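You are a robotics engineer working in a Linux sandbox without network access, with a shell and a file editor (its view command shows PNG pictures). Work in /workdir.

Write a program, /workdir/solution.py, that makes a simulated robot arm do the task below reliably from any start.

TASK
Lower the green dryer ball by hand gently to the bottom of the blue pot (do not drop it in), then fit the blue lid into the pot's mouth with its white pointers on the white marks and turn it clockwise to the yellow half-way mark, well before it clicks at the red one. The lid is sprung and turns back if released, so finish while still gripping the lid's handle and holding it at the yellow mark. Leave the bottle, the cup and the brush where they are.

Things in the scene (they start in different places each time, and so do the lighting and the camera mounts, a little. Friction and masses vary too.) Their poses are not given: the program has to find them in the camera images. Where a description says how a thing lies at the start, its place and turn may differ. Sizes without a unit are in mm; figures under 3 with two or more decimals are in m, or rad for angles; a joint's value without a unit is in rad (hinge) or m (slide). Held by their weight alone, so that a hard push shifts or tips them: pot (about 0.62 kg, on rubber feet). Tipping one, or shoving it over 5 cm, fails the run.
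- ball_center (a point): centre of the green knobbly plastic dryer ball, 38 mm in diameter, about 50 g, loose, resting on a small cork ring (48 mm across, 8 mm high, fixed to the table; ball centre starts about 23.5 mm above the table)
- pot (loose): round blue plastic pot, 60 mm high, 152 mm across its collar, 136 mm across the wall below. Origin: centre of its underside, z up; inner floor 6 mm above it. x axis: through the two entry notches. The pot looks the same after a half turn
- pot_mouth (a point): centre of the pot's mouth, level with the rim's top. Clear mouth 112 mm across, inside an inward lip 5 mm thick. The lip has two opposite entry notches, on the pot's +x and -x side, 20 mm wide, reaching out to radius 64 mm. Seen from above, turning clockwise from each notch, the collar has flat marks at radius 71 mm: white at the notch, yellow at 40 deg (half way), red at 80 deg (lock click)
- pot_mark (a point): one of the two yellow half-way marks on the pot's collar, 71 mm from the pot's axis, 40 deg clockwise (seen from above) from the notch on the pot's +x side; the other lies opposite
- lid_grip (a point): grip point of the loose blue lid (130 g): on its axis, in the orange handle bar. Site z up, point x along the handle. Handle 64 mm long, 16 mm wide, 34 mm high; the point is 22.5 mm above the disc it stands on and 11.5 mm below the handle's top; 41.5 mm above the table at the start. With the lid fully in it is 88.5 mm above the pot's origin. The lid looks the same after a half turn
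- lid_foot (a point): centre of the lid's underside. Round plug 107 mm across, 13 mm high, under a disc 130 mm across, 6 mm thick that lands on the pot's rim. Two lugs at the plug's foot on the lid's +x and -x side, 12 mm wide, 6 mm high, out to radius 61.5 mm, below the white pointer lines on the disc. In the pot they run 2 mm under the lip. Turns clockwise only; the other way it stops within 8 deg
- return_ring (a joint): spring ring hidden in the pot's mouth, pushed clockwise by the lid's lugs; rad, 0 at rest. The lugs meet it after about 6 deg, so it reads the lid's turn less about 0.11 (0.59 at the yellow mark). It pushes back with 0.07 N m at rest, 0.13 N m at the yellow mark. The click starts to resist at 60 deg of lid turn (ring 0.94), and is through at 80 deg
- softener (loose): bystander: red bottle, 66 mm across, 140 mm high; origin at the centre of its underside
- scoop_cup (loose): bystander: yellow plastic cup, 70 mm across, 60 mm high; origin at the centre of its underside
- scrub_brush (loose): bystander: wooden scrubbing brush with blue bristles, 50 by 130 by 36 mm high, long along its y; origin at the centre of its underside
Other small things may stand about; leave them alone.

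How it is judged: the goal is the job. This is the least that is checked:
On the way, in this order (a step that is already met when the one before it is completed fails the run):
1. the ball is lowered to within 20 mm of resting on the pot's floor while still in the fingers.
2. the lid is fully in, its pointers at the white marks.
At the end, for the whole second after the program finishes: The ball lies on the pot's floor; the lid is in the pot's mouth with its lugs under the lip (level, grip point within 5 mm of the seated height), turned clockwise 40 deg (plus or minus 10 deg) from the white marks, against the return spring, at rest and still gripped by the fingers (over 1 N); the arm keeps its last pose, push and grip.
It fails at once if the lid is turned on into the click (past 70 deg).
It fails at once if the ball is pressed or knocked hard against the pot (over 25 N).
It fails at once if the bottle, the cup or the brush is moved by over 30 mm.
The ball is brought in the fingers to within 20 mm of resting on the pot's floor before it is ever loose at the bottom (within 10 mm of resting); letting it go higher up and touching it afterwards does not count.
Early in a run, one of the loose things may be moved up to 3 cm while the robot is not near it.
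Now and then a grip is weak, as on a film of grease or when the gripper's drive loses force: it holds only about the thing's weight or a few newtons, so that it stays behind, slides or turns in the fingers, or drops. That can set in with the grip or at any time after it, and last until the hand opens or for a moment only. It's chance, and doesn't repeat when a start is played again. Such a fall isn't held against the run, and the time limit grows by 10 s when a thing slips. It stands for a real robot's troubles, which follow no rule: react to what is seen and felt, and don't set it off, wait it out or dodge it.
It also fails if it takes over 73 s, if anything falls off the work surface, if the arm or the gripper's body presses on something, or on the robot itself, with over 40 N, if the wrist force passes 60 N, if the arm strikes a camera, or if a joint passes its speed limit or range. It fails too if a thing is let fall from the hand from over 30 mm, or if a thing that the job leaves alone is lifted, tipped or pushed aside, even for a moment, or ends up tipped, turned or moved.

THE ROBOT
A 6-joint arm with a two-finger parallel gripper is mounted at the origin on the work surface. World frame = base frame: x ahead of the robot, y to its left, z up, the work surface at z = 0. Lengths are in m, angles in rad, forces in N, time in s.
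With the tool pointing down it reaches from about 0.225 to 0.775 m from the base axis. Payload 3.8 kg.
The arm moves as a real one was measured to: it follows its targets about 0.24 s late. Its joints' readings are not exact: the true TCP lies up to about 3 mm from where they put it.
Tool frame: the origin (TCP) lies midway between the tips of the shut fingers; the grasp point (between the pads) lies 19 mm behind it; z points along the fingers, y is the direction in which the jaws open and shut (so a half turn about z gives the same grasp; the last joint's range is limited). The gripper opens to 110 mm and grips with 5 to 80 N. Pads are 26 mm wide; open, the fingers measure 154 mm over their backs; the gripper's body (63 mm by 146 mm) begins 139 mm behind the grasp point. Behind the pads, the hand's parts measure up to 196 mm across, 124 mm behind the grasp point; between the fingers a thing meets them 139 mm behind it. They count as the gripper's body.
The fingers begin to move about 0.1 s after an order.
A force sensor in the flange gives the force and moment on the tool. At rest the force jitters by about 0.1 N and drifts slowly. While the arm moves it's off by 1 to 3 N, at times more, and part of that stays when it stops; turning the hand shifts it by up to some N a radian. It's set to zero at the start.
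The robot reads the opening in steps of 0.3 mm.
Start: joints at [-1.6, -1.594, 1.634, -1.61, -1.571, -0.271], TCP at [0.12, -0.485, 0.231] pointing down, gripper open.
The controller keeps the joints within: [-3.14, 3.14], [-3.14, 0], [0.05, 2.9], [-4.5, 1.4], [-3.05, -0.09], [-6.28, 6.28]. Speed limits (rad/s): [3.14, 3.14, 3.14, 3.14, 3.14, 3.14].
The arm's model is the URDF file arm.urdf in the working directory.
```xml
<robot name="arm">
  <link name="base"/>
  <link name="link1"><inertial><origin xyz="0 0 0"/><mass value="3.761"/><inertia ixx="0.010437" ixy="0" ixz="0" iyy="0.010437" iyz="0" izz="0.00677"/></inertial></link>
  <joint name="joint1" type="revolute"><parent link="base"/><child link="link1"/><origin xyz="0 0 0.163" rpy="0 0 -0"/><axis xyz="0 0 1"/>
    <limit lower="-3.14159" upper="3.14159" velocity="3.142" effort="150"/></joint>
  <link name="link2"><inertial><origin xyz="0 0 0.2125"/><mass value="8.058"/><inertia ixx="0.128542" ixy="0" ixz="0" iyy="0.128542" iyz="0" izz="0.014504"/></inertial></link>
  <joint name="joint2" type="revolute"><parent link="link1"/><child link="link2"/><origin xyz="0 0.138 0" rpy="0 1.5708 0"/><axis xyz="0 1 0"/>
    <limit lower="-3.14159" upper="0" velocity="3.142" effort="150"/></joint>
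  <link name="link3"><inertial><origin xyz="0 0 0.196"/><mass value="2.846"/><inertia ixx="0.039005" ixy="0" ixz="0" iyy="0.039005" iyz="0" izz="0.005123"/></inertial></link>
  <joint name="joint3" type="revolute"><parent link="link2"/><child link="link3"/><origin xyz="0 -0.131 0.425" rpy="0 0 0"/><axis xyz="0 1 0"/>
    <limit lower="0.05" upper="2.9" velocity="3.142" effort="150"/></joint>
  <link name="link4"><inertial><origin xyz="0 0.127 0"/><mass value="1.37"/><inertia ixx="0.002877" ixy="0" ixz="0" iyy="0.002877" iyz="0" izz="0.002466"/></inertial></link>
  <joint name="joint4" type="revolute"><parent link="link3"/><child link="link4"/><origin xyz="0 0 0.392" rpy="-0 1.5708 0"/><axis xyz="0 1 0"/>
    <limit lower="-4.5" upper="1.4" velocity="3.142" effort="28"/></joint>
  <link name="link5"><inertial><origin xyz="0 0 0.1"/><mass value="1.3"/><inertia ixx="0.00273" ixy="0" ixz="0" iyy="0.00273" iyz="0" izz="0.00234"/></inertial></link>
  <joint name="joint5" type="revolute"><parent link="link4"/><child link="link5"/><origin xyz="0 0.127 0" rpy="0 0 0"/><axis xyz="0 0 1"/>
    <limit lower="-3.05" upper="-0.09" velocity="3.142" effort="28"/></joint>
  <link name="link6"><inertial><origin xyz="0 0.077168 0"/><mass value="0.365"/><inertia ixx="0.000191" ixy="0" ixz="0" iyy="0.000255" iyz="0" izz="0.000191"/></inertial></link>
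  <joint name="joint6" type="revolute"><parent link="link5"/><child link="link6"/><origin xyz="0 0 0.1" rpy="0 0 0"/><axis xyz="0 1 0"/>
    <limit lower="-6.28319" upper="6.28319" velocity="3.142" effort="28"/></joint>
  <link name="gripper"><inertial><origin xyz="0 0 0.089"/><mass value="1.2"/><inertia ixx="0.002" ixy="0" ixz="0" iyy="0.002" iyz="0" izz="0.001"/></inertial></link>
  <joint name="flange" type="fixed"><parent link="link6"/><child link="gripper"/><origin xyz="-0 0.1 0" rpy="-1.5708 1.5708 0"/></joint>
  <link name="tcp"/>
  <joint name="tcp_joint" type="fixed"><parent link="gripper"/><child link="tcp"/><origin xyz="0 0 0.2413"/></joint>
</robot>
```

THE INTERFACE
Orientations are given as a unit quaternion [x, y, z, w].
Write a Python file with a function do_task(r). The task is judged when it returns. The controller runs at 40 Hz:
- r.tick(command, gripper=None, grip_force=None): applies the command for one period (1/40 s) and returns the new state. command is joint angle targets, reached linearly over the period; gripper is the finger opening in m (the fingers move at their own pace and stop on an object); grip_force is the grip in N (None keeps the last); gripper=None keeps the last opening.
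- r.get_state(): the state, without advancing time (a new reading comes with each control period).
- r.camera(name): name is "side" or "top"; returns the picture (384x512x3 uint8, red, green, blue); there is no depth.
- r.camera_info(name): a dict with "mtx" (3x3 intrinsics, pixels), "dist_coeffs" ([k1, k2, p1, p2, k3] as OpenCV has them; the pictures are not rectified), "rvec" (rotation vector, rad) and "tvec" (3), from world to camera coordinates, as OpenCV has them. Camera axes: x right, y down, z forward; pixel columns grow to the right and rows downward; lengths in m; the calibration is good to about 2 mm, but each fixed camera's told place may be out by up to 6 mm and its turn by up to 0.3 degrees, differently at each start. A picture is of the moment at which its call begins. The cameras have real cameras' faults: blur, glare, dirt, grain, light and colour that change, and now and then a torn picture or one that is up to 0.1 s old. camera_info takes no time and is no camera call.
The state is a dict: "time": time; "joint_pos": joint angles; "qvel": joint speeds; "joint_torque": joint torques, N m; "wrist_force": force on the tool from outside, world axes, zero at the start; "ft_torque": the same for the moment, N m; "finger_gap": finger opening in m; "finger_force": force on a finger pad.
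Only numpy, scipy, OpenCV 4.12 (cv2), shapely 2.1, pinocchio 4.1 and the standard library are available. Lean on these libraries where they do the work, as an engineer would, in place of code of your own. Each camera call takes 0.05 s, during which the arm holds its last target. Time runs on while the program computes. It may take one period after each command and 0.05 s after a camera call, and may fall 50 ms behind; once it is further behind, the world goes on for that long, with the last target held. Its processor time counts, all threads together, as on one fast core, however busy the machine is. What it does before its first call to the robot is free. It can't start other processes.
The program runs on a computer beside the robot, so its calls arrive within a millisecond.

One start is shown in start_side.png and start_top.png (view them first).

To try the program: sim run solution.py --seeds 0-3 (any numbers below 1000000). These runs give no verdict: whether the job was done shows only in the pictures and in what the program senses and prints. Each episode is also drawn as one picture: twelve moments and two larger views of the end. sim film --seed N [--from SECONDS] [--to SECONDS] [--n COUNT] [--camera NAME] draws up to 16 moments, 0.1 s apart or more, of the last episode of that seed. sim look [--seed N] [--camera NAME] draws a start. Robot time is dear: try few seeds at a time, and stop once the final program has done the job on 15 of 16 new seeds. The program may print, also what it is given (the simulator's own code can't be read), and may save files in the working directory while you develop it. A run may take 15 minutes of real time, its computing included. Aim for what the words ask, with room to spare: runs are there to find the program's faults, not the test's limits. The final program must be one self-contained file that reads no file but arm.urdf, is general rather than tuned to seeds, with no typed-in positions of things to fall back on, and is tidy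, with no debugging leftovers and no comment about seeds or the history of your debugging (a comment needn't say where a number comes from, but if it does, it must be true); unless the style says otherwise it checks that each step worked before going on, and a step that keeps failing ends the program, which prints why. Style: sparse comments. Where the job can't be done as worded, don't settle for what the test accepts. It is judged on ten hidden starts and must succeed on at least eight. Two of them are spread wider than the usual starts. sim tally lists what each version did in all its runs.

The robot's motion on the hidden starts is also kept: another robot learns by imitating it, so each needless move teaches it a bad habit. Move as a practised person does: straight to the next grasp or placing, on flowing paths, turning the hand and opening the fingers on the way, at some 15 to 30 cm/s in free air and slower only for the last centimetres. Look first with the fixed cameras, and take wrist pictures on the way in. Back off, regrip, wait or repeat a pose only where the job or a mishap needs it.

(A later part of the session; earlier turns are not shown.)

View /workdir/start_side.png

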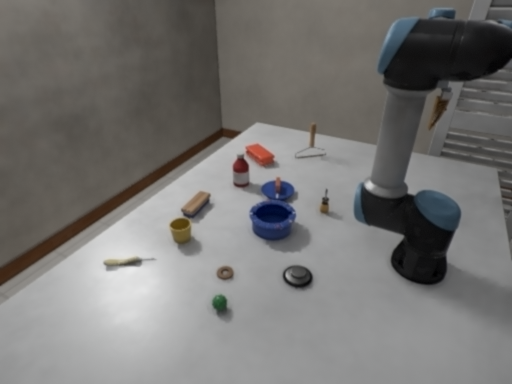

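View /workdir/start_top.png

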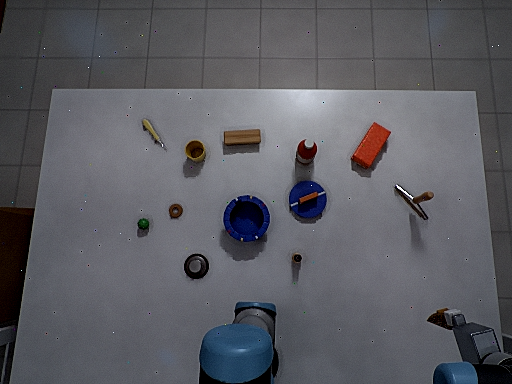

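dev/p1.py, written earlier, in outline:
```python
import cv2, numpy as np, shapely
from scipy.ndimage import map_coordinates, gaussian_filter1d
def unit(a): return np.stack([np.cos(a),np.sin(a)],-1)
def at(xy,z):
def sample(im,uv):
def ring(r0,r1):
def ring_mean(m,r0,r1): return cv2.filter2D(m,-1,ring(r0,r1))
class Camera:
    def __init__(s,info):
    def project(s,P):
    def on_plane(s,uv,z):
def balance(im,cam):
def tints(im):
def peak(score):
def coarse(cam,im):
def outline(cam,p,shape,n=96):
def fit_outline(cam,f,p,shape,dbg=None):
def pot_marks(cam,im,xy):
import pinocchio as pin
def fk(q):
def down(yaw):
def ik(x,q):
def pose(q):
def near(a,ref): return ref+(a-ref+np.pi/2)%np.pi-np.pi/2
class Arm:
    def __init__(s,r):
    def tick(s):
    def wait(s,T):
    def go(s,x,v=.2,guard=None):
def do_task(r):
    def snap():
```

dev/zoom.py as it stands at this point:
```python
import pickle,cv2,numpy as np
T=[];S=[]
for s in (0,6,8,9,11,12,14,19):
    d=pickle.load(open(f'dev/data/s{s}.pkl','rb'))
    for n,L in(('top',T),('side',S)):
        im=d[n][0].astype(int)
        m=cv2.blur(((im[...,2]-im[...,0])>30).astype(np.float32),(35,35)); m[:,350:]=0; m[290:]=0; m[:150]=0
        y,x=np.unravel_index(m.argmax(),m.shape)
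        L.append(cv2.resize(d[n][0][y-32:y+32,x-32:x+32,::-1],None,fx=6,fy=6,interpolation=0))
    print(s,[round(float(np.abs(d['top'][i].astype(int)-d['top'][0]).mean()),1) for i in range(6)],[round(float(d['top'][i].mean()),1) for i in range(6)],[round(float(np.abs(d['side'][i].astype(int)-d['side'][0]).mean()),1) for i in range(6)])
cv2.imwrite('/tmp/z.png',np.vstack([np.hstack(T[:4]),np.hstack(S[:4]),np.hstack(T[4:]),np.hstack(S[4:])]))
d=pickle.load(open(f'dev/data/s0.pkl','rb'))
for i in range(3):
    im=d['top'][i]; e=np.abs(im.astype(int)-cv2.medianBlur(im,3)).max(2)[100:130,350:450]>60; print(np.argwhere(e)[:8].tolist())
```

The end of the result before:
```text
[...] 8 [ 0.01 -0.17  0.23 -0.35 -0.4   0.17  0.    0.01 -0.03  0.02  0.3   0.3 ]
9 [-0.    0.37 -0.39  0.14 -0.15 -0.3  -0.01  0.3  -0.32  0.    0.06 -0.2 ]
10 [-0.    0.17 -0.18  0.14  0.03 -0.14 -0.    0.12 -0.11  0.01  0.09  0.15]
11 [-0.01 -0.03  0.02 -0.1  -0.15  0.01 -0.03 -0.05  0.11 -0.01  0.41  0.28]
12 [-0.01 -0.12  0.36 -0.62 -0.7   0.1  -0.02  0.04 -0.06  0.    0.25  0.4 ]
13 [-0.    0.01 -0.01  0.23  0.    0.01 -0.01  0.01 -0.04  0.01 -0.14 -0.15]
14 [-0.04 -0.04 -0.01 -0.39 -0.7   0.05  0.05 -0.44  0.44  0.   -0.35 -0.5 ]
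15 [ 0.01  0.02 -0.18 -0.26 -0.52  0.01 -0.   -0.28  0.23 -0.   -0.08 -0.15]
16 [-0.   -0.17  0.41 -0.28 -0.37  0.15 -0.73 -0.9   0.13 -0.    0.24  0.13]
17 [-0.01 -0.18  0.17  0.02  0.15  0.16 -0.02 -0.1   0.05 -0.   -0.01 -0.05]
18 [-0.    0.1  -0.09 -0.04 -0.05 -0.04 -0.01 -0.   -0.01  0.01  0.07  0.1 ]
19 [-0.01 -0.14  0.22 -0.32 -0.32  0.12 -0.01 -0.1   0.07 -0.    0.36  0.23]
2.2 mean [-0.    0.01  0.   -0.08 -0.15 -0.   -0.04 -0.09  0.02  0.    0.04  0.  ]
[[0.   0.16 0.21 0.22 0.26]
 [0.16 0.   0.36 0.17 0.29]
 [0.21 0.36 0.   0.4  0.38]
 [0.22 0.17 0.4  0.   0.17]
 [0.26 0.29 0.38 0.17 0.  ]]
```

```bash
cd /workdir; cat > dev/t3.py <<'E'
import sys,pickle; sys.path.insert(0,'dev')
from p1 import *
T=[]
for s in (0,1,2):
  d=pickle.load(open(f'dev/data/r{s}.pkl','rb'))
  for k in (16,17,22,23,28,29):
    n,st,im=d['pics'][k]; c=Camera(d['info'][n]); x=pose(st['joint_pos']); P=x[:3]+[0,0,.3413+.045]
    u,v=c.project(P).round().astype(int)-28
    p=cv2.resize(im[v:v+56,u:u+56,::-1],None,fx=5,fy=5,interpolation=0)
    for h in (0,-.02):
      for q in c.project(P+at(.039*A,h)): cv2.circle(p,tuple(((q-[u,v]+.5)*5).astype(int)),1,(0,255,0) if h==0 else (0,0,255))
    T.append(p)
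cv2.imwrite('/tmp/z.png',np.vstack([np.hstack(T[i:i+6]) for i in range(0,len(T),6)]))
E
python3 dev/t3.py
```

View /tmp/z.png

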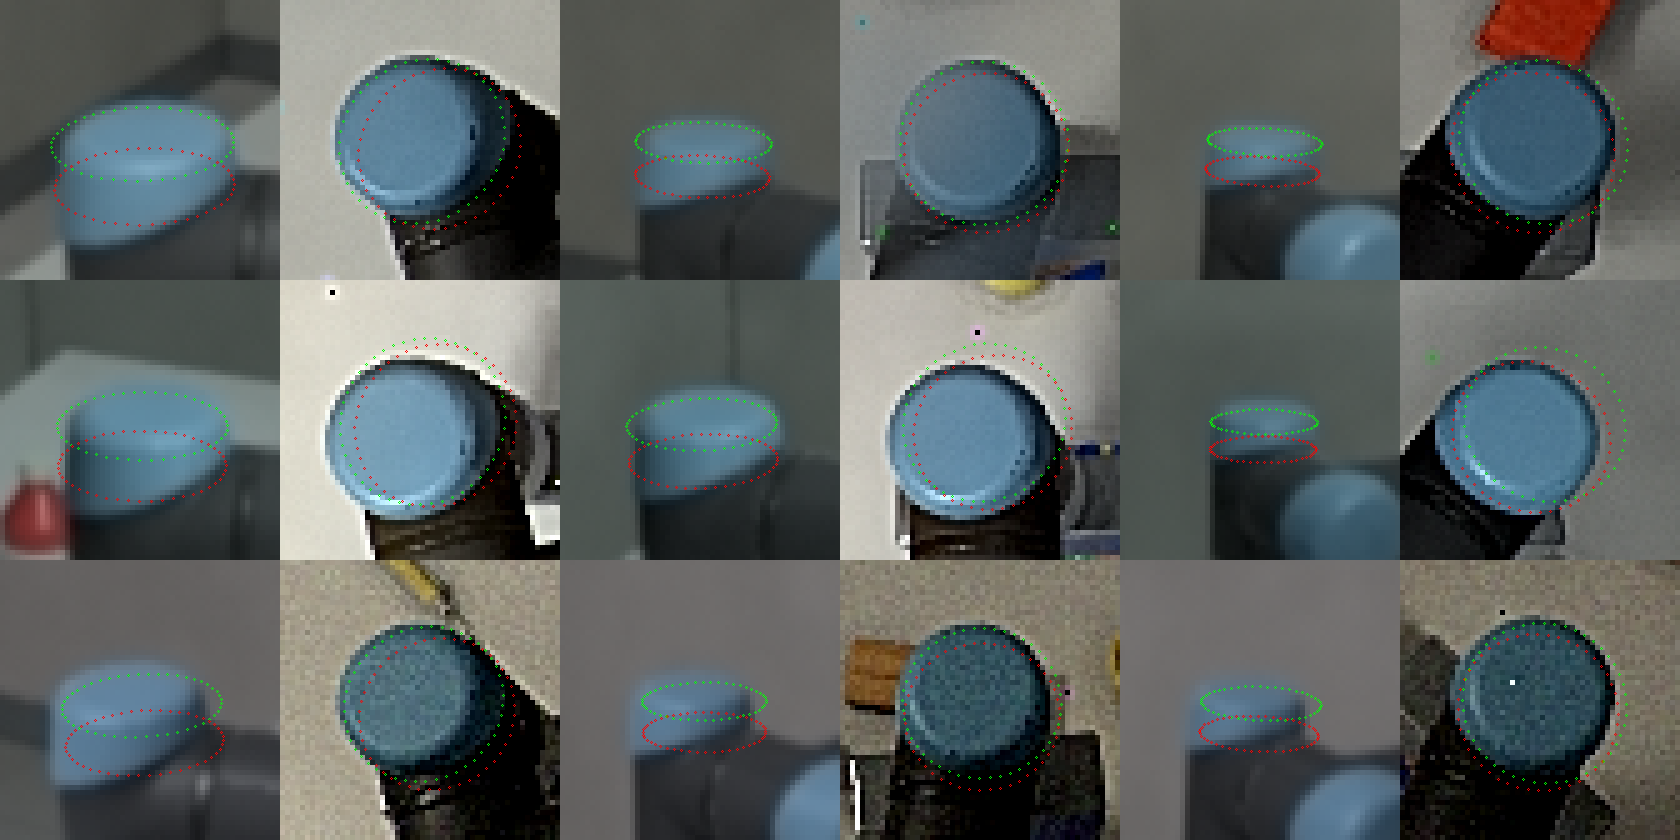

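```bash
cd /workdir; cat > solution.py <<'E'
"""Lower the dryer ball into the pot, fit the lid and hold it at the half-way mark."""
from collections import deque, namedtuple

import cv2
import numpy as np
import pinocchio as pin
import shapely
from scipy.ndimage import gaussian_filter1d, map_coordinates

cv2.setNumThreads(1)

DT = 1 / 40
FAST, DOWN, NEAR = 0.27, 0.18, 0.06  # m/s
TURN_RATE = 1.4
TRIES = 4

POT_RIM, POT_FLOOR, MOUTH = 0.060, 0.006, 0.056
PLUG, PLUG_DEPTH, DISC, DISC_TOP, HANDLE_TOP = 0.0535, 0.013, 0.065, 0.019, 0.053
HALF_WAY = np.radians(40)
BALL_RADIUS, BALL_GRASP_Z, LID_GRASP_Z = 0.019, 0.011, 0.026
OVER_LOW, OVER_BOTTLE = 0.105, 0.165  # heights at which a load passes over things
HOVER = 0.025  # of the lid's foot above the rim, for the last look
WRIST_HEIGHT = 0.3413  # from the TCP up to the last joint

Grip = namedtuple("Grip", "width opening force")
BALL_GRIP, LID_GRIP = Grip(0.036, 0.068, 10.0), Grip(0.015, 0.048, 50.0)


class Failed(Exception):
    pass


class Slipped(Exception):
    pass


def unit(angle):
    return np.stack([np.cos(angle), np.sin(angle)], -1)


def heading(v):
    return np.arctan2(v[1], v[0])


def at(xy, z):
    xy = np.asarray(xy, float)
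    return np.concatenate([xy, np.full(xy.shape[:-1] + (1,), z)], -1)


def nearest_half_turn(angle, reference):
    return reference + (angle - reference + np.pi / 2) % np.pi - np.pi / 2


def square_grid(xs, ys):
    return np.stack(np.meshgrid(xs, ys, indexing="ij"), -1)


# ---------------------------------------------------------------- vision

CIRCLE = unit(np.linspace(0, 2 * np.pi, 48, endpoint=False))
CELL = 0.003
TABLE = square_grid(np.arange(0.15, 0.85, CELL), np.arange(-0.6, 0.6, CELL))


def solid(*circles):
    return np.vstack([at(radius * CIRCLE, z) for radius, z in circles])


# A model is a union of convex solids; `z` is the height of its reference point.
Model = namedtuple("Model", "name parts z colour edge")
BALL = Model("ball", [solid(*(BALL_RADIUS * unit(np.linspace(-1.4, 1.4, 9)) + [0, 0.02]))],
             0.02, "green", "green")
POT = Model("pot", [solid((0.076, POT_RIM), (0.076, 0.055)), solid((0.068, 0.055), (0.068, 0))],
            POT_RIM, "blue", "dark")
LID = Model("lid", [solid((DISC, DISC_TOP), (DISC, PLUG_DEPTH)), solid((PLUG, PLUG_DEPTH), (PLUG, 0))],
            DISC_TOP, "blue", "dark")
CAP = Model("wrist cap", [solid((0.035, 0.052), (0.039, 0.035))], 0.045, "cyan", "cyan")


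def sample(image, uv):
    pixels = np.asarray(uv, np.float32).reshape(-1, uv.shape[-2], 2)
    values = cv2.remap(image, pixels, None, cv2.INTER_LINEAR, borderMode=cv2.BORDER_REPLICATE)
    return values.reshape(uv.shape[:-1] + image.shape[2:])


def ring_mean(plan, inner, outer):
    n = int(outer / CELL) + 1
    radius = np.hypot(*np.mgrid[-n:n + 1, -n:n + 1]) * CELL
    kernel = ((radius >= inner) & (radius <= outer)).astype(np.float32)
    return cv2.filter2D(plan, -1, kernel / kernel.sum())


def best_place(score):
    return TABLE[np.unravel_index(score.argmax(), score.shape)].copy(), score.max()


class Camera:
    def __init__(self, info):
        self.mtx = np.array(info["mtx"], float)
        self.dist = np.ravel(info["dist_coeffs"]).astype(float)
        self.rot = cv2.Rodrigues(np.array(info["rvec"], float))[0]
        self.pos = -self.rot.T @ np.ravel(info["tvec"])

    def project(self, points):
        x, y, z = np.moveaxis((points - self.pos) @ self.rot.T, -1, 0)
        x, y = x / z, y / z
        k1, k2, p1, p2, k3 = self.dist
        r2 = x * x + y * y
        radial = 1 + r2 * (k1 + r2 * (k2 + r2 * k3))
        u = x * radial + 2 * p1 * x * y + p2 * (r2 + 2 * x * x)
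        v = y * radial + 2 * p2 * x * y + p1 * (r2 + 2 * y * y)
        return np.stack([u, v], -1) * self.mtx.diagonal()[:2] + self.mtx[:2, 2]

    def on_plane(self, uv, z):
        ray = self.rot.T @ np.append(cv2.undistortPoints(uv.reshape(1, 1, 2), self.mtx, self.dist), 1)
        return (self.pos + ray * (z - self.pos[2]) / ray[2])[:2]

    def outline(self, model, origin, count=96):
        """Evenly spaced pixels on the model's silhouette, and the outward normals there."""
        hulls = [shapely.Polygon(cv2.convexHull(np.float32(self.project(part + origin)))[:, 0])
                 for part in model.parts]
        border = shapely.orient_polygons(shapely.union_all(hulls)).exterior
        uv = shapely.get_coordinates(border.interpolate(np.arange(count) / count, normalized=True))
        along = np.roll(uv, -1, 0) - np.roll(uv, 1, 0)
        return uv, along[:, ::-1] * [1, -1] / np.linalg.norm(along, axis=1, keepdims=True)


class View:
    """A picture, white-balanced on the table."""

    def __init__(self, camera, picture):
        self.camera = camera
        picture = picture.astype(np.float32)
        table = sample(picture, camera.project(at(TABLE[30:-30:8, 50:-50:8], 0)))
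        self.rgb = picture / np.maximum(np.median(table.reshape(-1, 3), 0), 1)
        r, g, b = cv2.split(self.rgb)
        total = r + g + b + 0.3
        self.maps = {
            "blue": (b - np.maximum(r, g)) / total,
            "green": (g - np.maximum(r, b)) / total,
            "red": (r - np.maximum(g, b)) / total,
            "yellow": (np.minimum(r, g) - b) / total,
            "cyan": (b - r) / total,
            "dark": -(0.3 * r + 0.6 * g + 0.1 * b) ** 2,
        }

    def plan(self, colour, z, low=0.02, high=0.12):
        """How much of a colour each cell of the table shows at height z, from 0 to 1."""
        tint = sample(cv2.medianBlur(self.maps[colour], 3), self.camera.project(at(TABLE, z)))
        return np.clip((tint - low) / (high - low), 0, 1)

    def search_ball(self):
        green = self.plan("green", BALL.z, 0.0)
        return best_place(ring_mean(green, 0, 0.016) - ring_mean(green, 0.026, 0.036))

    def search_lid(self, z=0.0):
        blue = self.plan("blue", z + DISC_TOP)
        disc = ring_mean(blue, 0.040, 0.062)
        handle = ring_mean(self.plan("red", z + 0.04), 0, 0.012)
        return best_place((np.minimum(disc, 1.5 * handle) + 0.5 * (disc - ring_mean(blue, 0.07, 0.08))) / 1.5)

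    def search_pot(self, lid_xy):
        blue = self.plan("blue", POT_RIM)
        score = ring_mean(blue, 0.058, 0.074) - 0.5 * ring_mean(blue, 0.082, 0.092)
        return best_place(score * (np.linalg.norm(TABLE - lid_xy, axis=-1) > 0.1))

    def locate(self, model, guess, reach, z=0.0, half=None):
        """Fit the model's outline, or its far or near half, within `reach` of a guess.

        Returns its place and the share of the outline that was seen."""
        camera, tint = self.camera, self.maps[model.colour]

        def outline(xy):
            uv, normal = camera.outline(model, at(xy, z))
            keep = {None: slice(None), "far": normal[:, 1] < 0, "near": normal[:, 1] > 0}[half]
            return uv[keep], normal[keep]

        def contrast(uv, normal):
            return sample(tint, uv - 1.5 * normal) - sample(tint, uv + 1.5 * normal)

        def pixel(xy):
            return camera.project(at(xy, z + model.z))

        steps = np.arange(-reach, reach + 1e-6, 0.0025)
        places = guess + square_grid(steps, steps).reshape(-1, 2)
        uv, normal = outline(guess)
        score = contrast(uv + (pixel(places) - pixel(guess))[:, None], normal)
        xy = places[np.clip(score, -0.02, 0.12).mean(1).argmax()]
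        for span in (2.0, 1.5):
            uv, normal = outline(xy)
            offset, found = self.edges(model.edge, uv, normal, span)
            found &= contrast(uv, normal) > 0.02
            # Unknowns: the shift in the picture, and how much blur swells the outline.
            design = np.c_[normal, np.ones(len(uv))]
            damping = np.diag([0.05, 0.05, 1e4 if half else 1])
            weight = found * 1.0
            for _ in range(6):
                fit = np.linalg.solve(design.T * weight @ design + damping, design.T * weight @ offset)
                miss = offset - design @ fit
                weight = found / (1 + (miss / 0.3) ** 2)
            xy = camera.on_plane(pixel(xy) + fit[:2], z + model.z)
        return xy, np.mean(found & (np.abs(miss) < 0.8))

    def edges(self, name, uv, normal, span):
        """Distance along each normal to the steepest fall, and whether there is a clear one."""
        s = np.arange(-span - 2, span + 2.01, 0.25)
        u, v = np.moveaxis(uv[:, None] + s[:, None] * normal[:, None], -1, 0)
        profile = map_coordinates(self.maps[name], [v, u], prefilter=False, mode="nearest")
        fall = -gaussian_filter1d(profile, 1.6, order=1)[:, 7:-7]
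        i = fall[:, 1:-1].argmax(1) + 1
        before, peak, after = (fall[np.arange(len(i)), i + k] for k in (-1, 0, 1))
        vertex = np.clip(0.5 * (before - after) / np.minimum(before - 2 * peak + after, -1e-9), -1, 1)
        clear = (peak >= np.maximum(before, after)) & (peak > 0.2 * np.percentile(peak, 75))
        return s[7 + i] + 0.25 * vertex, clear

    def round_profile(self, xy, radii, z):
        """Colour round a circle in half degrees, with opposite sides added."""
        points = xy + radii[:, None, None] * unit(np.radians(np.arange(0, 360, 0.5)))
        rgb = sample(self.rgb, self.camera.project(at(points, z))).mean(0)
        return gaussian_filter1d(rgb[:360] + rgb[360:], 4, axis=0, mode="wrap").T

    def pot_yaw(self, xy):
        r, g, b = self.round_profile(xy, np.linspace(0.066, 0.073, 8), POT_RIM)
        white, yellow, red = r + g, r + g - 0.5 * b, 2 * r - g - b
        return np.radians((white + np.roll(yellow, 80) + np.roll(red, 160)).argmax() / 2)

    def lid_yaw(self, xy, z=0.0):
        r, g, _ = self.round_profile(xy, np.linspace(0.038, 0.060, 12), z + DISC_TOP)
        return np.radians((r + g).argmax() / 2)


class Thing:
    def __init__(self, model, xy):
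        self.model, self.xy, self.yaw = model, xy, 0.0
        self.z = 0.0  # height of what it rests on
        self.side_offset = None  # where the side camera puts it, less xy


class Scene:
    """Places are kept as the top camera sees them; `error` is that less the arm's own reckoning."""

    def __init__(self, r, arm):
        self.arm = arm
        self.cameras = {name: Camera(r.camera_info(name)) for name in ("top", "side")}
        top, side = self.look("top", 3), self.look("side", 3)
        lid = top.search_lid()
        self.ball = self.first_sight(top, BALL, *top.search_ball())
        self.lid = self.first_sight(top, LID, *lid)
        self.pot = self.first_sight(top, POT, *top.search_pot(lid[0]))
        self.lid.yaw, self.pot.yaw = top.lid_yaw(self.lid.xy), top.pot_yaw(self.pot.xy)
        self.compare_cameras(side)
        self.map_obstacles(top)

    def look(self, name, count=1):
        pictures = [self.arm.picture(name) for _ in range(count)]
        if count == 3:
            a, b, c = pictures
            pictures = [np.maximum(np.minimum(a, b), np.minimum(np.maximum(a, b), c))]
        return View(self.cameras[name], pictures[0])

    @staticmethod
    def first_sight(top, model, guess, score):
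        if score < 0.2:
            raise Failed(f"the {model.name} is not to be seen")
        xy, seen = top.locate(model, guess, 0.005)
        return Thing(model, xy if seen > 0.3 else guess)

    def compare_cameras(self, side):
        things = (self.ball, self.lid, self.pot)
        for thing in things:
            xy, seen = side.locate(thing.model, thing.xy, 0.025)
            if seen > 0.5:
                thing.side_offset = xy - thing.xy
        offsets = [t.side_offset for t in things if t.side_offset is not None] or [np.zeros(2)]
        usual = np.median(offsets, 0)
        for thing in things:
            if thing.side_offset is None:
                thing.side_offset = usual
        xy, seen = side.locate(POT, self.pot.xy + self.pot.side_offset, 0.0025, half="far")
        self.rim_offset = xy - self.pot.xy if seen > 0.4 else None
        self.sight_line = heading(self.pot.xy - side.camera.pos[:2])
        self.error = -self.blend(np.zeros(2), usual, across=0.5, along=0.22)

    def blend(self, by_top, by_side, across, along):
        """Mix two estimates; the side camera is better across its line of sight than along it."""
        axes = unit(self.sight_line + np.array([np.pi / 2, 0]))
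        return by_top + (axes @ (by_side - by_top) * [across, along]) @ axes

    def map_obstacles(self, top):
        def away_from(thing, radius):
            return np.linalg.norm(TABLE - thing.xy, axis=-1) > radius

        taken = np.max([top.plan(c, 0.03) for c in ("blue", "red", "yellow")], 0) > 0.5
        taken |= top.plan("dark", 0.03, -0.2, 0.0) > 0.6
        free = ~(taken & away_from(self.ball, 0.03))
        self.room = cv2.distanceTransform(free.astype(np.uint8), cv2.DIST_L2, 5) * CELL
        red = ring_mean(top.plan("red", 0.09, 0.08, 0.2) * (1 - top.plan("yellow", 0.09, 0.0, 0.06)), 0, 0.008)
        self.bottle = shapely.multipoints(TABLE[(red > 0.6) & away_from(self.lid, 0.05)])

    def place(self, thing):
        return thing.xy - self.error

    def follow(self, thing, view, half=None):
        """Take note if a thing has been moved. Returns whether it was seen."""
        from_top = view.camera is self.cameras["top"]
        expected = thing.xy + (0 if from_top else thing.side_offset)
        xy, seen = view.locate(thing.model, expected, 0.04, thing.z, half)
        if seen < 0.5:
            return False
        if from_top and seen > 0.8 or np.linalg.norm(xy - expected) > (0.002 if from_top else 0.006):
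            thing.xy = thing.xy + xy - expected
        return True

    def calibrate(self, top):
        """With the arm at rest, tie the top camera to it by the round cap above the wrist."""
        tcp = self.arm.position()
        xy, seen = top.locate(CAP, tcp[:2], 0.015, tcp[2] + WRIST_HEIGHT)
        if seen > 0.5:
            self.error = 1.15 * (xy - tcp[:2])  # a tilt of the camera tells more at the table

    def free_yaw(self, xy, wanted):
        """The yaw nearest the wanted one that leaves the open fingers room."""
        finger = square_grid([-0.013, 0, 0.013], [-0.055, -0.045, -0.035, 0.035, 0.045, 0.055])
        turns = np.radians(np.arange(-90, 90, 5))
        points = xy + np.einsum("ijk,kab->aijb", finger, unit(wanted + turns + [[0], [np.pi / 2]]))
        room = sample(self.room, ((points - TABLE[0, 0]) / CELL)[..., ::-1]).min((1, 2))
        return wanted + turns[(np.minimum(room, 0.02) - 0.004 * np.abs(turns)).argmax()]

    def pass_height(self, path, radius):
        near_bottle = shapely.dwithin(shapely.LineString(path), self.bottle, radius + 0.035)
        return OVER_BOTTLE if near_bottle else OVER_LOW


# ---------------------------------------------------------------- motion

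class Arm:
    """A lead pose (x, y, z, yaw, lean) runs along straight lines; the arm is sent its running mean."""

    SMOOTHING = np.hanning(17)[1:-1] / np.hanning(17).sum()

    def __init__(self, r):
        self.r = r
        self.model = pin.buildModelFromUrdf("arm.urdf")
        self.data = self.model.createData()
        self.tcp = self.model.getFrameId("tcp")
        self.state = r.get_state()
        self.q = np.array(self.state["joint_pos"], float)
        start = self.forward(self.q)
        self.lead = np.r_[start.translation, heading(start.rotation[:, 0]), 0]
        self.trail = deque([self.lead] * len(self.SMOOTHING), len(self.SMOOTHING))
        self.wrenches = deque([np.zeros(6)] * 16, 16)
        self.periods_missed = 0
        self.opening = self.force = None
        self.watch = None

    def forward(self, q):
        pin.framesForwardKinematics(self.model, self.data, np.asarray(q, float))
        return self.data.oMf[self.tcp].copy()

    def inverse(self, pose):
        rotation = pin.rpy.rpyToMatrix(np.pi, pose[4], pose[3])
        q = self.q
        for _ in range(3):
            now = self.forward(q)
            miss = np.r_[pose[:3] - now.translation, pin.log3(rotation @ now.rotation.T)]
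            jacobian = pin.computeFrameJacobian(self.model, self.data, q, self.tcp, pin.LOCAL_WORLD_ALIGNED)
            q = q + np.linalg.solve(jacobian, miss)
        if np.abs(q - self.q).max() > 0.3:
            raise Failed("the way leads out of the arm's reach")
        return q

    def position(self):
        return self.forward(self.state["joint_pos"]).translation

    def picture(self, name):
        self.periods_missed = 2
        return self.r.camera(name)

    def step(self):
        self.trail.append(self.lead)
        if self.periods_missed:
            self.periods_missed -= 1
            return
        self.q = self.inverse(self.SMOOTHING @ np.array(self.trail))
        self.state = self.r.tick(self.q, gripper=self.opening, grip_force=self.force)
        self.wrenches.append(np.r_[self.state["wrist_force"], self.state["ft_torque"]])
        if self.watch:
            self.watch()

    def wait(self, seconds):
        for _ in range(round(seconds / DT)):
            self.step()

    def pose(self, xy=None, z=None, yaw=None, lean=None):
        new = [*(self.lead[:2] if xy is None else xy), z, yaw, lean]
        return np.array([old if value is None else value for old, value in zip(self.lead, new)])

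    def line(self, goal, speed):
        change = np.abs(goal - self.lead)
        seconds = max(np.linalg.norm(change[:3]) / speed, change[3:].max() / TURN_RATE)
        return np.linspace(self.lead, goal, int(np.ceil(seconds / DT)) + 1)[1:]

    def move(self, speed, **goal):
        for self.lead in self.line(self.pose(**goal), speed):
            self.step()

    def settle(self, tolerance):
        for _ in range(60):
            if np.linalg.norm(self.position() - self.lead[:3]) < tolerance:
                return
            self.step()

    def stop_at(self, z):
        """Break off a vertical move at once."""
        self.lead = self.pose(z=z)
        self.trail.extend([self.lead] * len(self.trail))

    def push(self):
        """Force and moment that have just come on; the sensor's zero wanders too much to use."""
        return self.wrenches[-1] - np.median(list(self.wrenches)[:-4], 0)

    def lower_until_touch(self, *legs, limit=3.0):
        """Follow (speed, goal) legs down. Returns the height at which something was met, or None."""
        def poses():
            for speed, goal in legs:
                yield from self.line(self.pose(**goal), speed)
            yield from [self.lead] * 24

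        for self.lead in poses():
            self.step()
            sinking = self.sink_rate()
            if self.push()[2] > limit + 30 * sinking:
                z = self.position()[2]
                self.stop_at(z + 0.0003 + 0.3 * sinking)  # offsets the arm's lag
                self.wait(3 * DT)
                self.stop_at(z + 0.0003)
                return z
        return None

    def sink_rate(self):
        jacobian = pin.computeFrameJacobian(self.model, self.data, self.q, self.tcp, pin.LOCAL_WORLD_ALIGNED)
        return max(-jacobian[2] @ self.state["qvel"], 0.0)

    def open(self, width):
        self.watch, self.opening = None, width
        for _ in range(20):
            if self.state["finger_gap"] > width - 0.004:
                return
            self.step()

    def close(self, grip):
        """Close softly. Returns whether the fingers stopped at the expected width."""
        self.force = grip.force
        for self.opening in np.arange(self.state["finger_gap"], grip.width - 0.002, -0.12 * DT):
            self.step()
        self.opening = 0.0
        for _ in range(12):
            self.step()
            if self.state["finger_force"] > 0.8 * grip.force:
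                break
        return abs(self.state["finger_gap"] - grip.width) < 0.005

    def has(self, grip):
        return self.state["finger_gap"] > 0.7 * grip.width

    def is_firm(self, grip):
        return self.has(grip) and self.state["finger_force"] > 0.7 * grip.force


class MouthBelief:
    """Likely poses of the pot's mouth, narrowed down by where the lid has touched the rim."""

    OPENING = shapely.Point(0, 0).buffer(MOUTH) | shapely.box(-0.064, -0.010, 0.064, 0.010)
    FOOT = np.vstack([PLUG * CIRCLE, square_grid([-0.0615, 0.0615], [-0.006, 0.006]).reshape(-1, 2)])

    def __init__(self, xy, yaw):
        spread = np.random.default_rng(0).standard_t(5, (600, 3)) * [0.0025, 0.0025, 0.02]
        self.poses = np.r_[xy, yaw] + spread
        self.weights = np.ones(len(spread))

    def after_touch(self, xy, yaw, lever):
        foot = (self.FOOT @ [1, 1j]) * np.exp(1j * yaw)
        points = (foot + ((xy - self.poses[:, :2]) @ [1, 1j])[:, None]) * np.exp(-1j * self.poses[:, 2:])
        blocked = ~shapely.contains_xy(self.OPENING, points.real, points.imag)
        sharpness = 6 * min(np.linalg.norm(lever) / PLUG, 1) ** 2
        fits = np.exp(sharpness * (np.cos(np.angle(foot) - heading(lever)) - 1)) + 0.02
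        self.weights *= (blocked * fits).max(1) + 1e-4
        best = np.average(self.poses, 0, self.weights)
        return best[:2], best[2]


# ---------------------------------------------------------------- the job

class Job:
    def __init__(self, r):
        self.arm = Arm(r)
        self.scene = Scene(r, self.arm)
        self.home = self.arm.lead
        self.lid_stand = self.scene.lid
        self.along_handle = 0.0  # from the TCP to the axis of the held lid

    def say(self, text):
        print(f"{self.arm.state['time']:5.1f} s: {text}")

    def travel(self, xy, yaw, below=0.0, radius=0.06, lean=0.0, glance=None):
        """Rise clear of things and cross to above xy, with a load that hangs `below` the TCP."""
        arm = self.arm
        start = arm.lead[:2]
        path = [start, xy]
        tightest = shapely.shortest_line(shapely.Point(0, 0), shapely.LineString(path))
        if tightest.length < min(0.31, np.linalg.norm(start) - 0.01, np.linalg.norm(xy) - 0.01):
            path.insert(1, 0.31 * unit(heading(tightest.coords[1])))
        z = self.scene.pass_height(path, radius) + below
        if arm.lead[2] < z - 0.02:
            arm.move(DOWN, z=z - 0.02)
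        first, last = arm.lead, arm.pose(xy, z, yaw, lean)
        route = shapely.LineString(path)
        stops = [0.04, route.project(shapely.Point(path[1])), route.length - 0.07, route.length]
        for s in np.unique(np.clip(stops, 0, route.length)):
            share = s / route.length if route.length else 1
            _, _, height, yaw, lean = first + share * (last - first)
            arm.move(FAST, xy=route.interpolate(s).coords[0], z=max(height, z), yaw=yaw, lean=lean)
            if glance and s == max(route.length - 0.07, 0):
                self.scene.follow(glance, self.scene.look("top"))
        if glance:
            self.scene.follow(glance, self.scene.look("side"))

    def reach_down(self, xy, z):
        arm = self.arm
        touched = arm.lower_until_touch((DOWN, dict(xy=xy, z=min(max(z + 0.06, 0.085), arm.lead[2]))),
                                        (DOWN, dict(z=min(z + 0.015, arm.lead[2]))), (NEAR, dict(z=z)), limit=6.0)
        return touched is None

    def run(self):
        pass


def do_task(r):
    try:
        Job(r).run()
    except Failed as reason:
        print(f"Stopped: {reason}")
E
cat > dev/t4.py <<'E'
import sys,pickle,time; sys.path.insert(0,'.')
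from solution import *
np.set_printoptions(precision=1,suppress=True,linewidth=200)
class A:
    def __init__(s,d): s.d=d; s.i={'top':0,'side':0}
    def picture(s,n): s.i[n]+=1; return s.d[n][s.i[n]-1]
    def camera_info(s,n): return s.d['info'][n]
T=[]
for s in range(20):
    d=pickle.load(open(f'dev/data/s{s}.pkl','rb')); a=A(d); t=time.process_time(); S=Scene(a,a); t=time.process_time()-t
    top=View(S.cameras['top'],d['top'][4]); side=View(S.cameras['side'],d['side'][4]); t1=time.process_time()
    o=[]
    for th in (S.ball,S.lid,S.pot):
        xy,q=top.locate(th.model,th.xy+.02,.04); xs,qs=side.locate(th.model,th.xy+th.side_offset+.02,.04)
        o+=['|',(xy-th.xy)*1e3,'%.2f'%q,th.side_offset*1e3,(xs-th.xy-th.side_offset)*1e3,'%.2f'%qs]
    t1=(time.process_time()-t1)/6
    y=S.free_yaw(S.ball.xy,S.sight_line+np.pi/2)
    print(s,*o,(S.rim_offset-S.pot.side_offset)*1e3,'%.1f'%np.degrees(S.pot.yaw),'%.2f %.3f'%(t,t1))
    im=np.clip(sample(top.rgb,top.camera.project(at(TABLE,.03)))*150,0,255).astype(np.uint8)[...,::-1].copy()
    im[S.room==0]=(255,255,0); P=lambda p:tuple(((np.array(p)-TABLE[0,0])/CELL).round().astype(int)[::-1])
    for p in shapely.get_coordinates(S.bottle): im[P(p)[::-1]]=(0,0,255)
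    cv2.line(im,P(S.ball.xy-.055*unit(y+np.pi/2)),P(S.ball.xy+.055*unit(y+np.pi/2)),(0,255,0),2)
    cv2.line(im,P(S.lid.xy-.07*unit(S.lid.yaw)),P(S.lid.xy+.07*unit(S.lid.yaw)),(0,0,0),1)
    T.append(im[::-1,::-1])
cv2.imwrite('/tmp/z.png',np.vstack([np.hstack(T[i:i+4]) for i in range(0,20,4)]))
E
python3 dev/t4.py
```

View /tmp/z.png

```text
0 | [-0.   0.1] 0.96 [-10.8   4.1] [0.3 0.2] 1.00 | [-0. -0.] 0.90 [-10.9  13. ] [0. 0.] 0.71 | [-0. -0.] 0.83 [-10.4   7.8] [-0. -0.] 0.98 [-1.4  2.1] 141.0 0.18 0.006
1 | [-0.1  0.1] 1.00 [ 2.7 -6.9] [-0.1 -0. ] 1.00 | [0. 0.] 0.93 [ 0.3 -4.4] [-0.   0.1] 0.75 | [-0.  0.] 0.73 [ 1.6 -6.8] [-0.  0.] 0.90 [-0.5  0.5] 36.0 0.15 0.006
2 | [-0.  -0.4] 0.89 [-1.2  4.1] [-0.3  0.2] 1.00 | [0.1 0.1] 0.66 [ 0.3 10.2] [0.1 0. ] 0.72 | [0. 0.] 0.74 [-0.3  7.1] [-0. -0.] 0.92 [-0.7  0.9] 147.0 0.13 0.006
3 | [-0.1  0.3] 1.00 [-0.4  2.6] [ 0.2 -0.1] 1.00 | [-0.  0.] 0.88 [ 1.2 -2.3] [ 0.1 -0.1] 0.70 | [0. 0.] 0.61 [ 1.6 -1. ] [ 0. -0.] 0.80 [ 0.2 -0.9] 6.5 0.14 0.006
4 | [0.2 0.1] 1.00 [0.5 8.1] [-0.  -0.3] 1.00 | [0.1 0.1] 0.86 [ 2.7 12.3] [ 0.  -0.1] 0.58 | [-0.1 -0. ] 0.82 [1.8 7.1] [ 0. -0.] 0.82 [-0.6  1.5] 146.0 0.13 0.006
5 | [ 0.1 -0. ] 1.00 [1.3 5. ] [ 0.1 -0.1] 1.00 | [ 0. -0.] 0.65 [-0.9  2.5] [ 0.  -0.1] 0.76 | [0. 0.] 0.83 [1.3 2. ] [-0. -0.] 0.98 [-0.3  1. ] 162.5 0.13 0.005
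6 | [ 0.1 -0.2] 0.97 [0.3 2.7] [ 0.1 -0.2] 1.00 | [-0.1 -0. ] 0.75 [4.3 2.7] [0.  0.1] 0.60 | [-0.1 -0. ] 0.90 [2.7 0.2] [-0.   0.1] 1.00 [ 0.6 -0.7] 170.0 0.13 0.006
7 | [-0.   0.2] 1.00 [3.8 6.3] [-0.1 -0.1] 1.00 | [-0.1 -0.1] 0.52 [3.2 6.3] [-0.  0.] 0.52 | [-0.  0.] 0.41 [3.9 4.8] [ 0.1 -0. ] 0.66 [-0.3  2.5] 158.0 0.12 0.006
8 | [-0.2 -0.1] 1.00 [-3.3 -4.4] [0.2 0.3] 1.00 | [-0.2 -0. ] 0.74 [-4.3 -2.7] [ 0. -0.] 0.61 | [-0.  -0.1] 0.83 [-2.9 -5.6] [0.1 0.1] 0.95 [-0.1 -0.4] 23.0 0.12 0.006
9 | [-0.1 -0.2] 1.00 [-10.8  22.2] [0.1 0.1] 1.00 | [-0.  0.] 0.67 [-12.7  11.3] [-0.  0.] 0.77 | [-0.1  0. ] 0.75 [-9.1 14.9] [-0.  0.] 0.98 [-1.1  2.4] 22.0 0.13 0.005
10 | [-0.2  0.1] 0.97 [-2.5  9.1] [ 0.1 -0.1] 1.00 | [ 0.  -0.1] 0.79 [-2.1 15.4] [ 0.  -0.2] 0.75 | [ 0. -0.] 0.86 [-3.6 13.4] [ 0.  -0.1] 0.93 [-0.8  1.5] 151.5 0.12 0.005
11 | [ 0.6 -0.2] 0.80 [13.  -4.8] [ 0.7 -1.6] 1.00 | [ 0.  -0.1] 0.86 [12.9 -0.8] [-0.1  0.1] 0.77 | [ 0.  -0.2] 0.95 [13.2 -1.7] [ 0.  -0.1] 0.89 [ 0.  -0.2] 142.5 0.12 0.006
12 | [0. 0.] 1.00 [0.8 5.5] [ 0.3 -0.4] 0.88 | [-0.1  0.1] 0.65 [2.4 3. ] [53.7 59.7] 0.15 | [-0.  0.] 0.78 [4.  0.4] [0.  0.1] 0.66 [0.  0.6] 154.0 0.13 0.005
13 | [-0.3 -0.2] 0.94 [-7.5 -1.5] [0.1 0. ] 1.00 | [-0.1 -0.3] 0.83 [-7.5  0.4] [-0. -0.] 0.78 | [-0.  0.] 0.65 [-7.  -1.7] [ 0. -0.] 0.90 [-0.2  0.3] 161.0 0.14 0.005
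14 | [0.2 0.1] 1.00 [ 6.4 -6.9] [-0.2  0.4] 0.93 | [ 0. -0.] 0.65 [ 5.7 -5.6] [-0.6  3.3] 0.48 | [0. 0.] 0.65 [ 4.9 -4.2] [ 0.1 -0. ] 0.75 [-1.   0.2] 29.0 0.13 0.006
15 | [-0.2  0.1] 1.00 [-6.5  6.6] [-0.2  0.2] 0.58 | [ 0.5 -0.2] 0.72 [-4.1  2.8] [-0.1  0.2] 0.55 | [ 0.1 -0. ] 0.64 [-4.7  3.9] [-0.   0.1] 0.81 [-0.3  0.7] 143.5 0.14 0.006
16 | [ 0.2 -0.2] 1.00 [ 9.3 -0.3] [-0.6 -0.1] 0.94 | [-0.   0.1] 0.60 [11.3 -1.7] [0. 0.] 0.65 | [0.1 0.1] 0.64 [10.6 -3.9] [0. 0.] 0.75 [ 0.2 -0.2] 167.5 0.14 0.006
17 | [-0.  0.] 1.00 [  8.8 -15.8] [ 0.1 -0.5] 1.00 | [ 0. -0.] 0.68 [ 7.5 -7.5] [-0.   0.2] 0.77 | [-0. -0.] 0.75 [  9.3 -11.1] [ 0. -0.] 0.86 [ 0.2 -0.7] 169.5 0.13 0.006
18 | [-0.  0.] 1.00 [-4.7 13.5] [ 1.2 -3.1] 0.83 | [ 0. -0.] 0.76 [-3.1  8.5] [ 0.  -0.1] 0.68 | [-0.  0.] 0.93 [-2.7  8.2] [-0.  0.] 0.94 [-0.4  1. ] 146.5 0.13 0.004
19 | [0. 0.] 1.00 [ 4.2 -7.7] [-0.  -0.5] 0.78 | [ 0.  -0.1] 0.72 [ 4.4 -4. ] [-0.  0.] 0.60 | [-0. -0.] 0.69 [ 4.3 -6.3] [ 0.  -0.1] 0.83 [ 0.4 -0.3] 145.0 0.12 0.006
```

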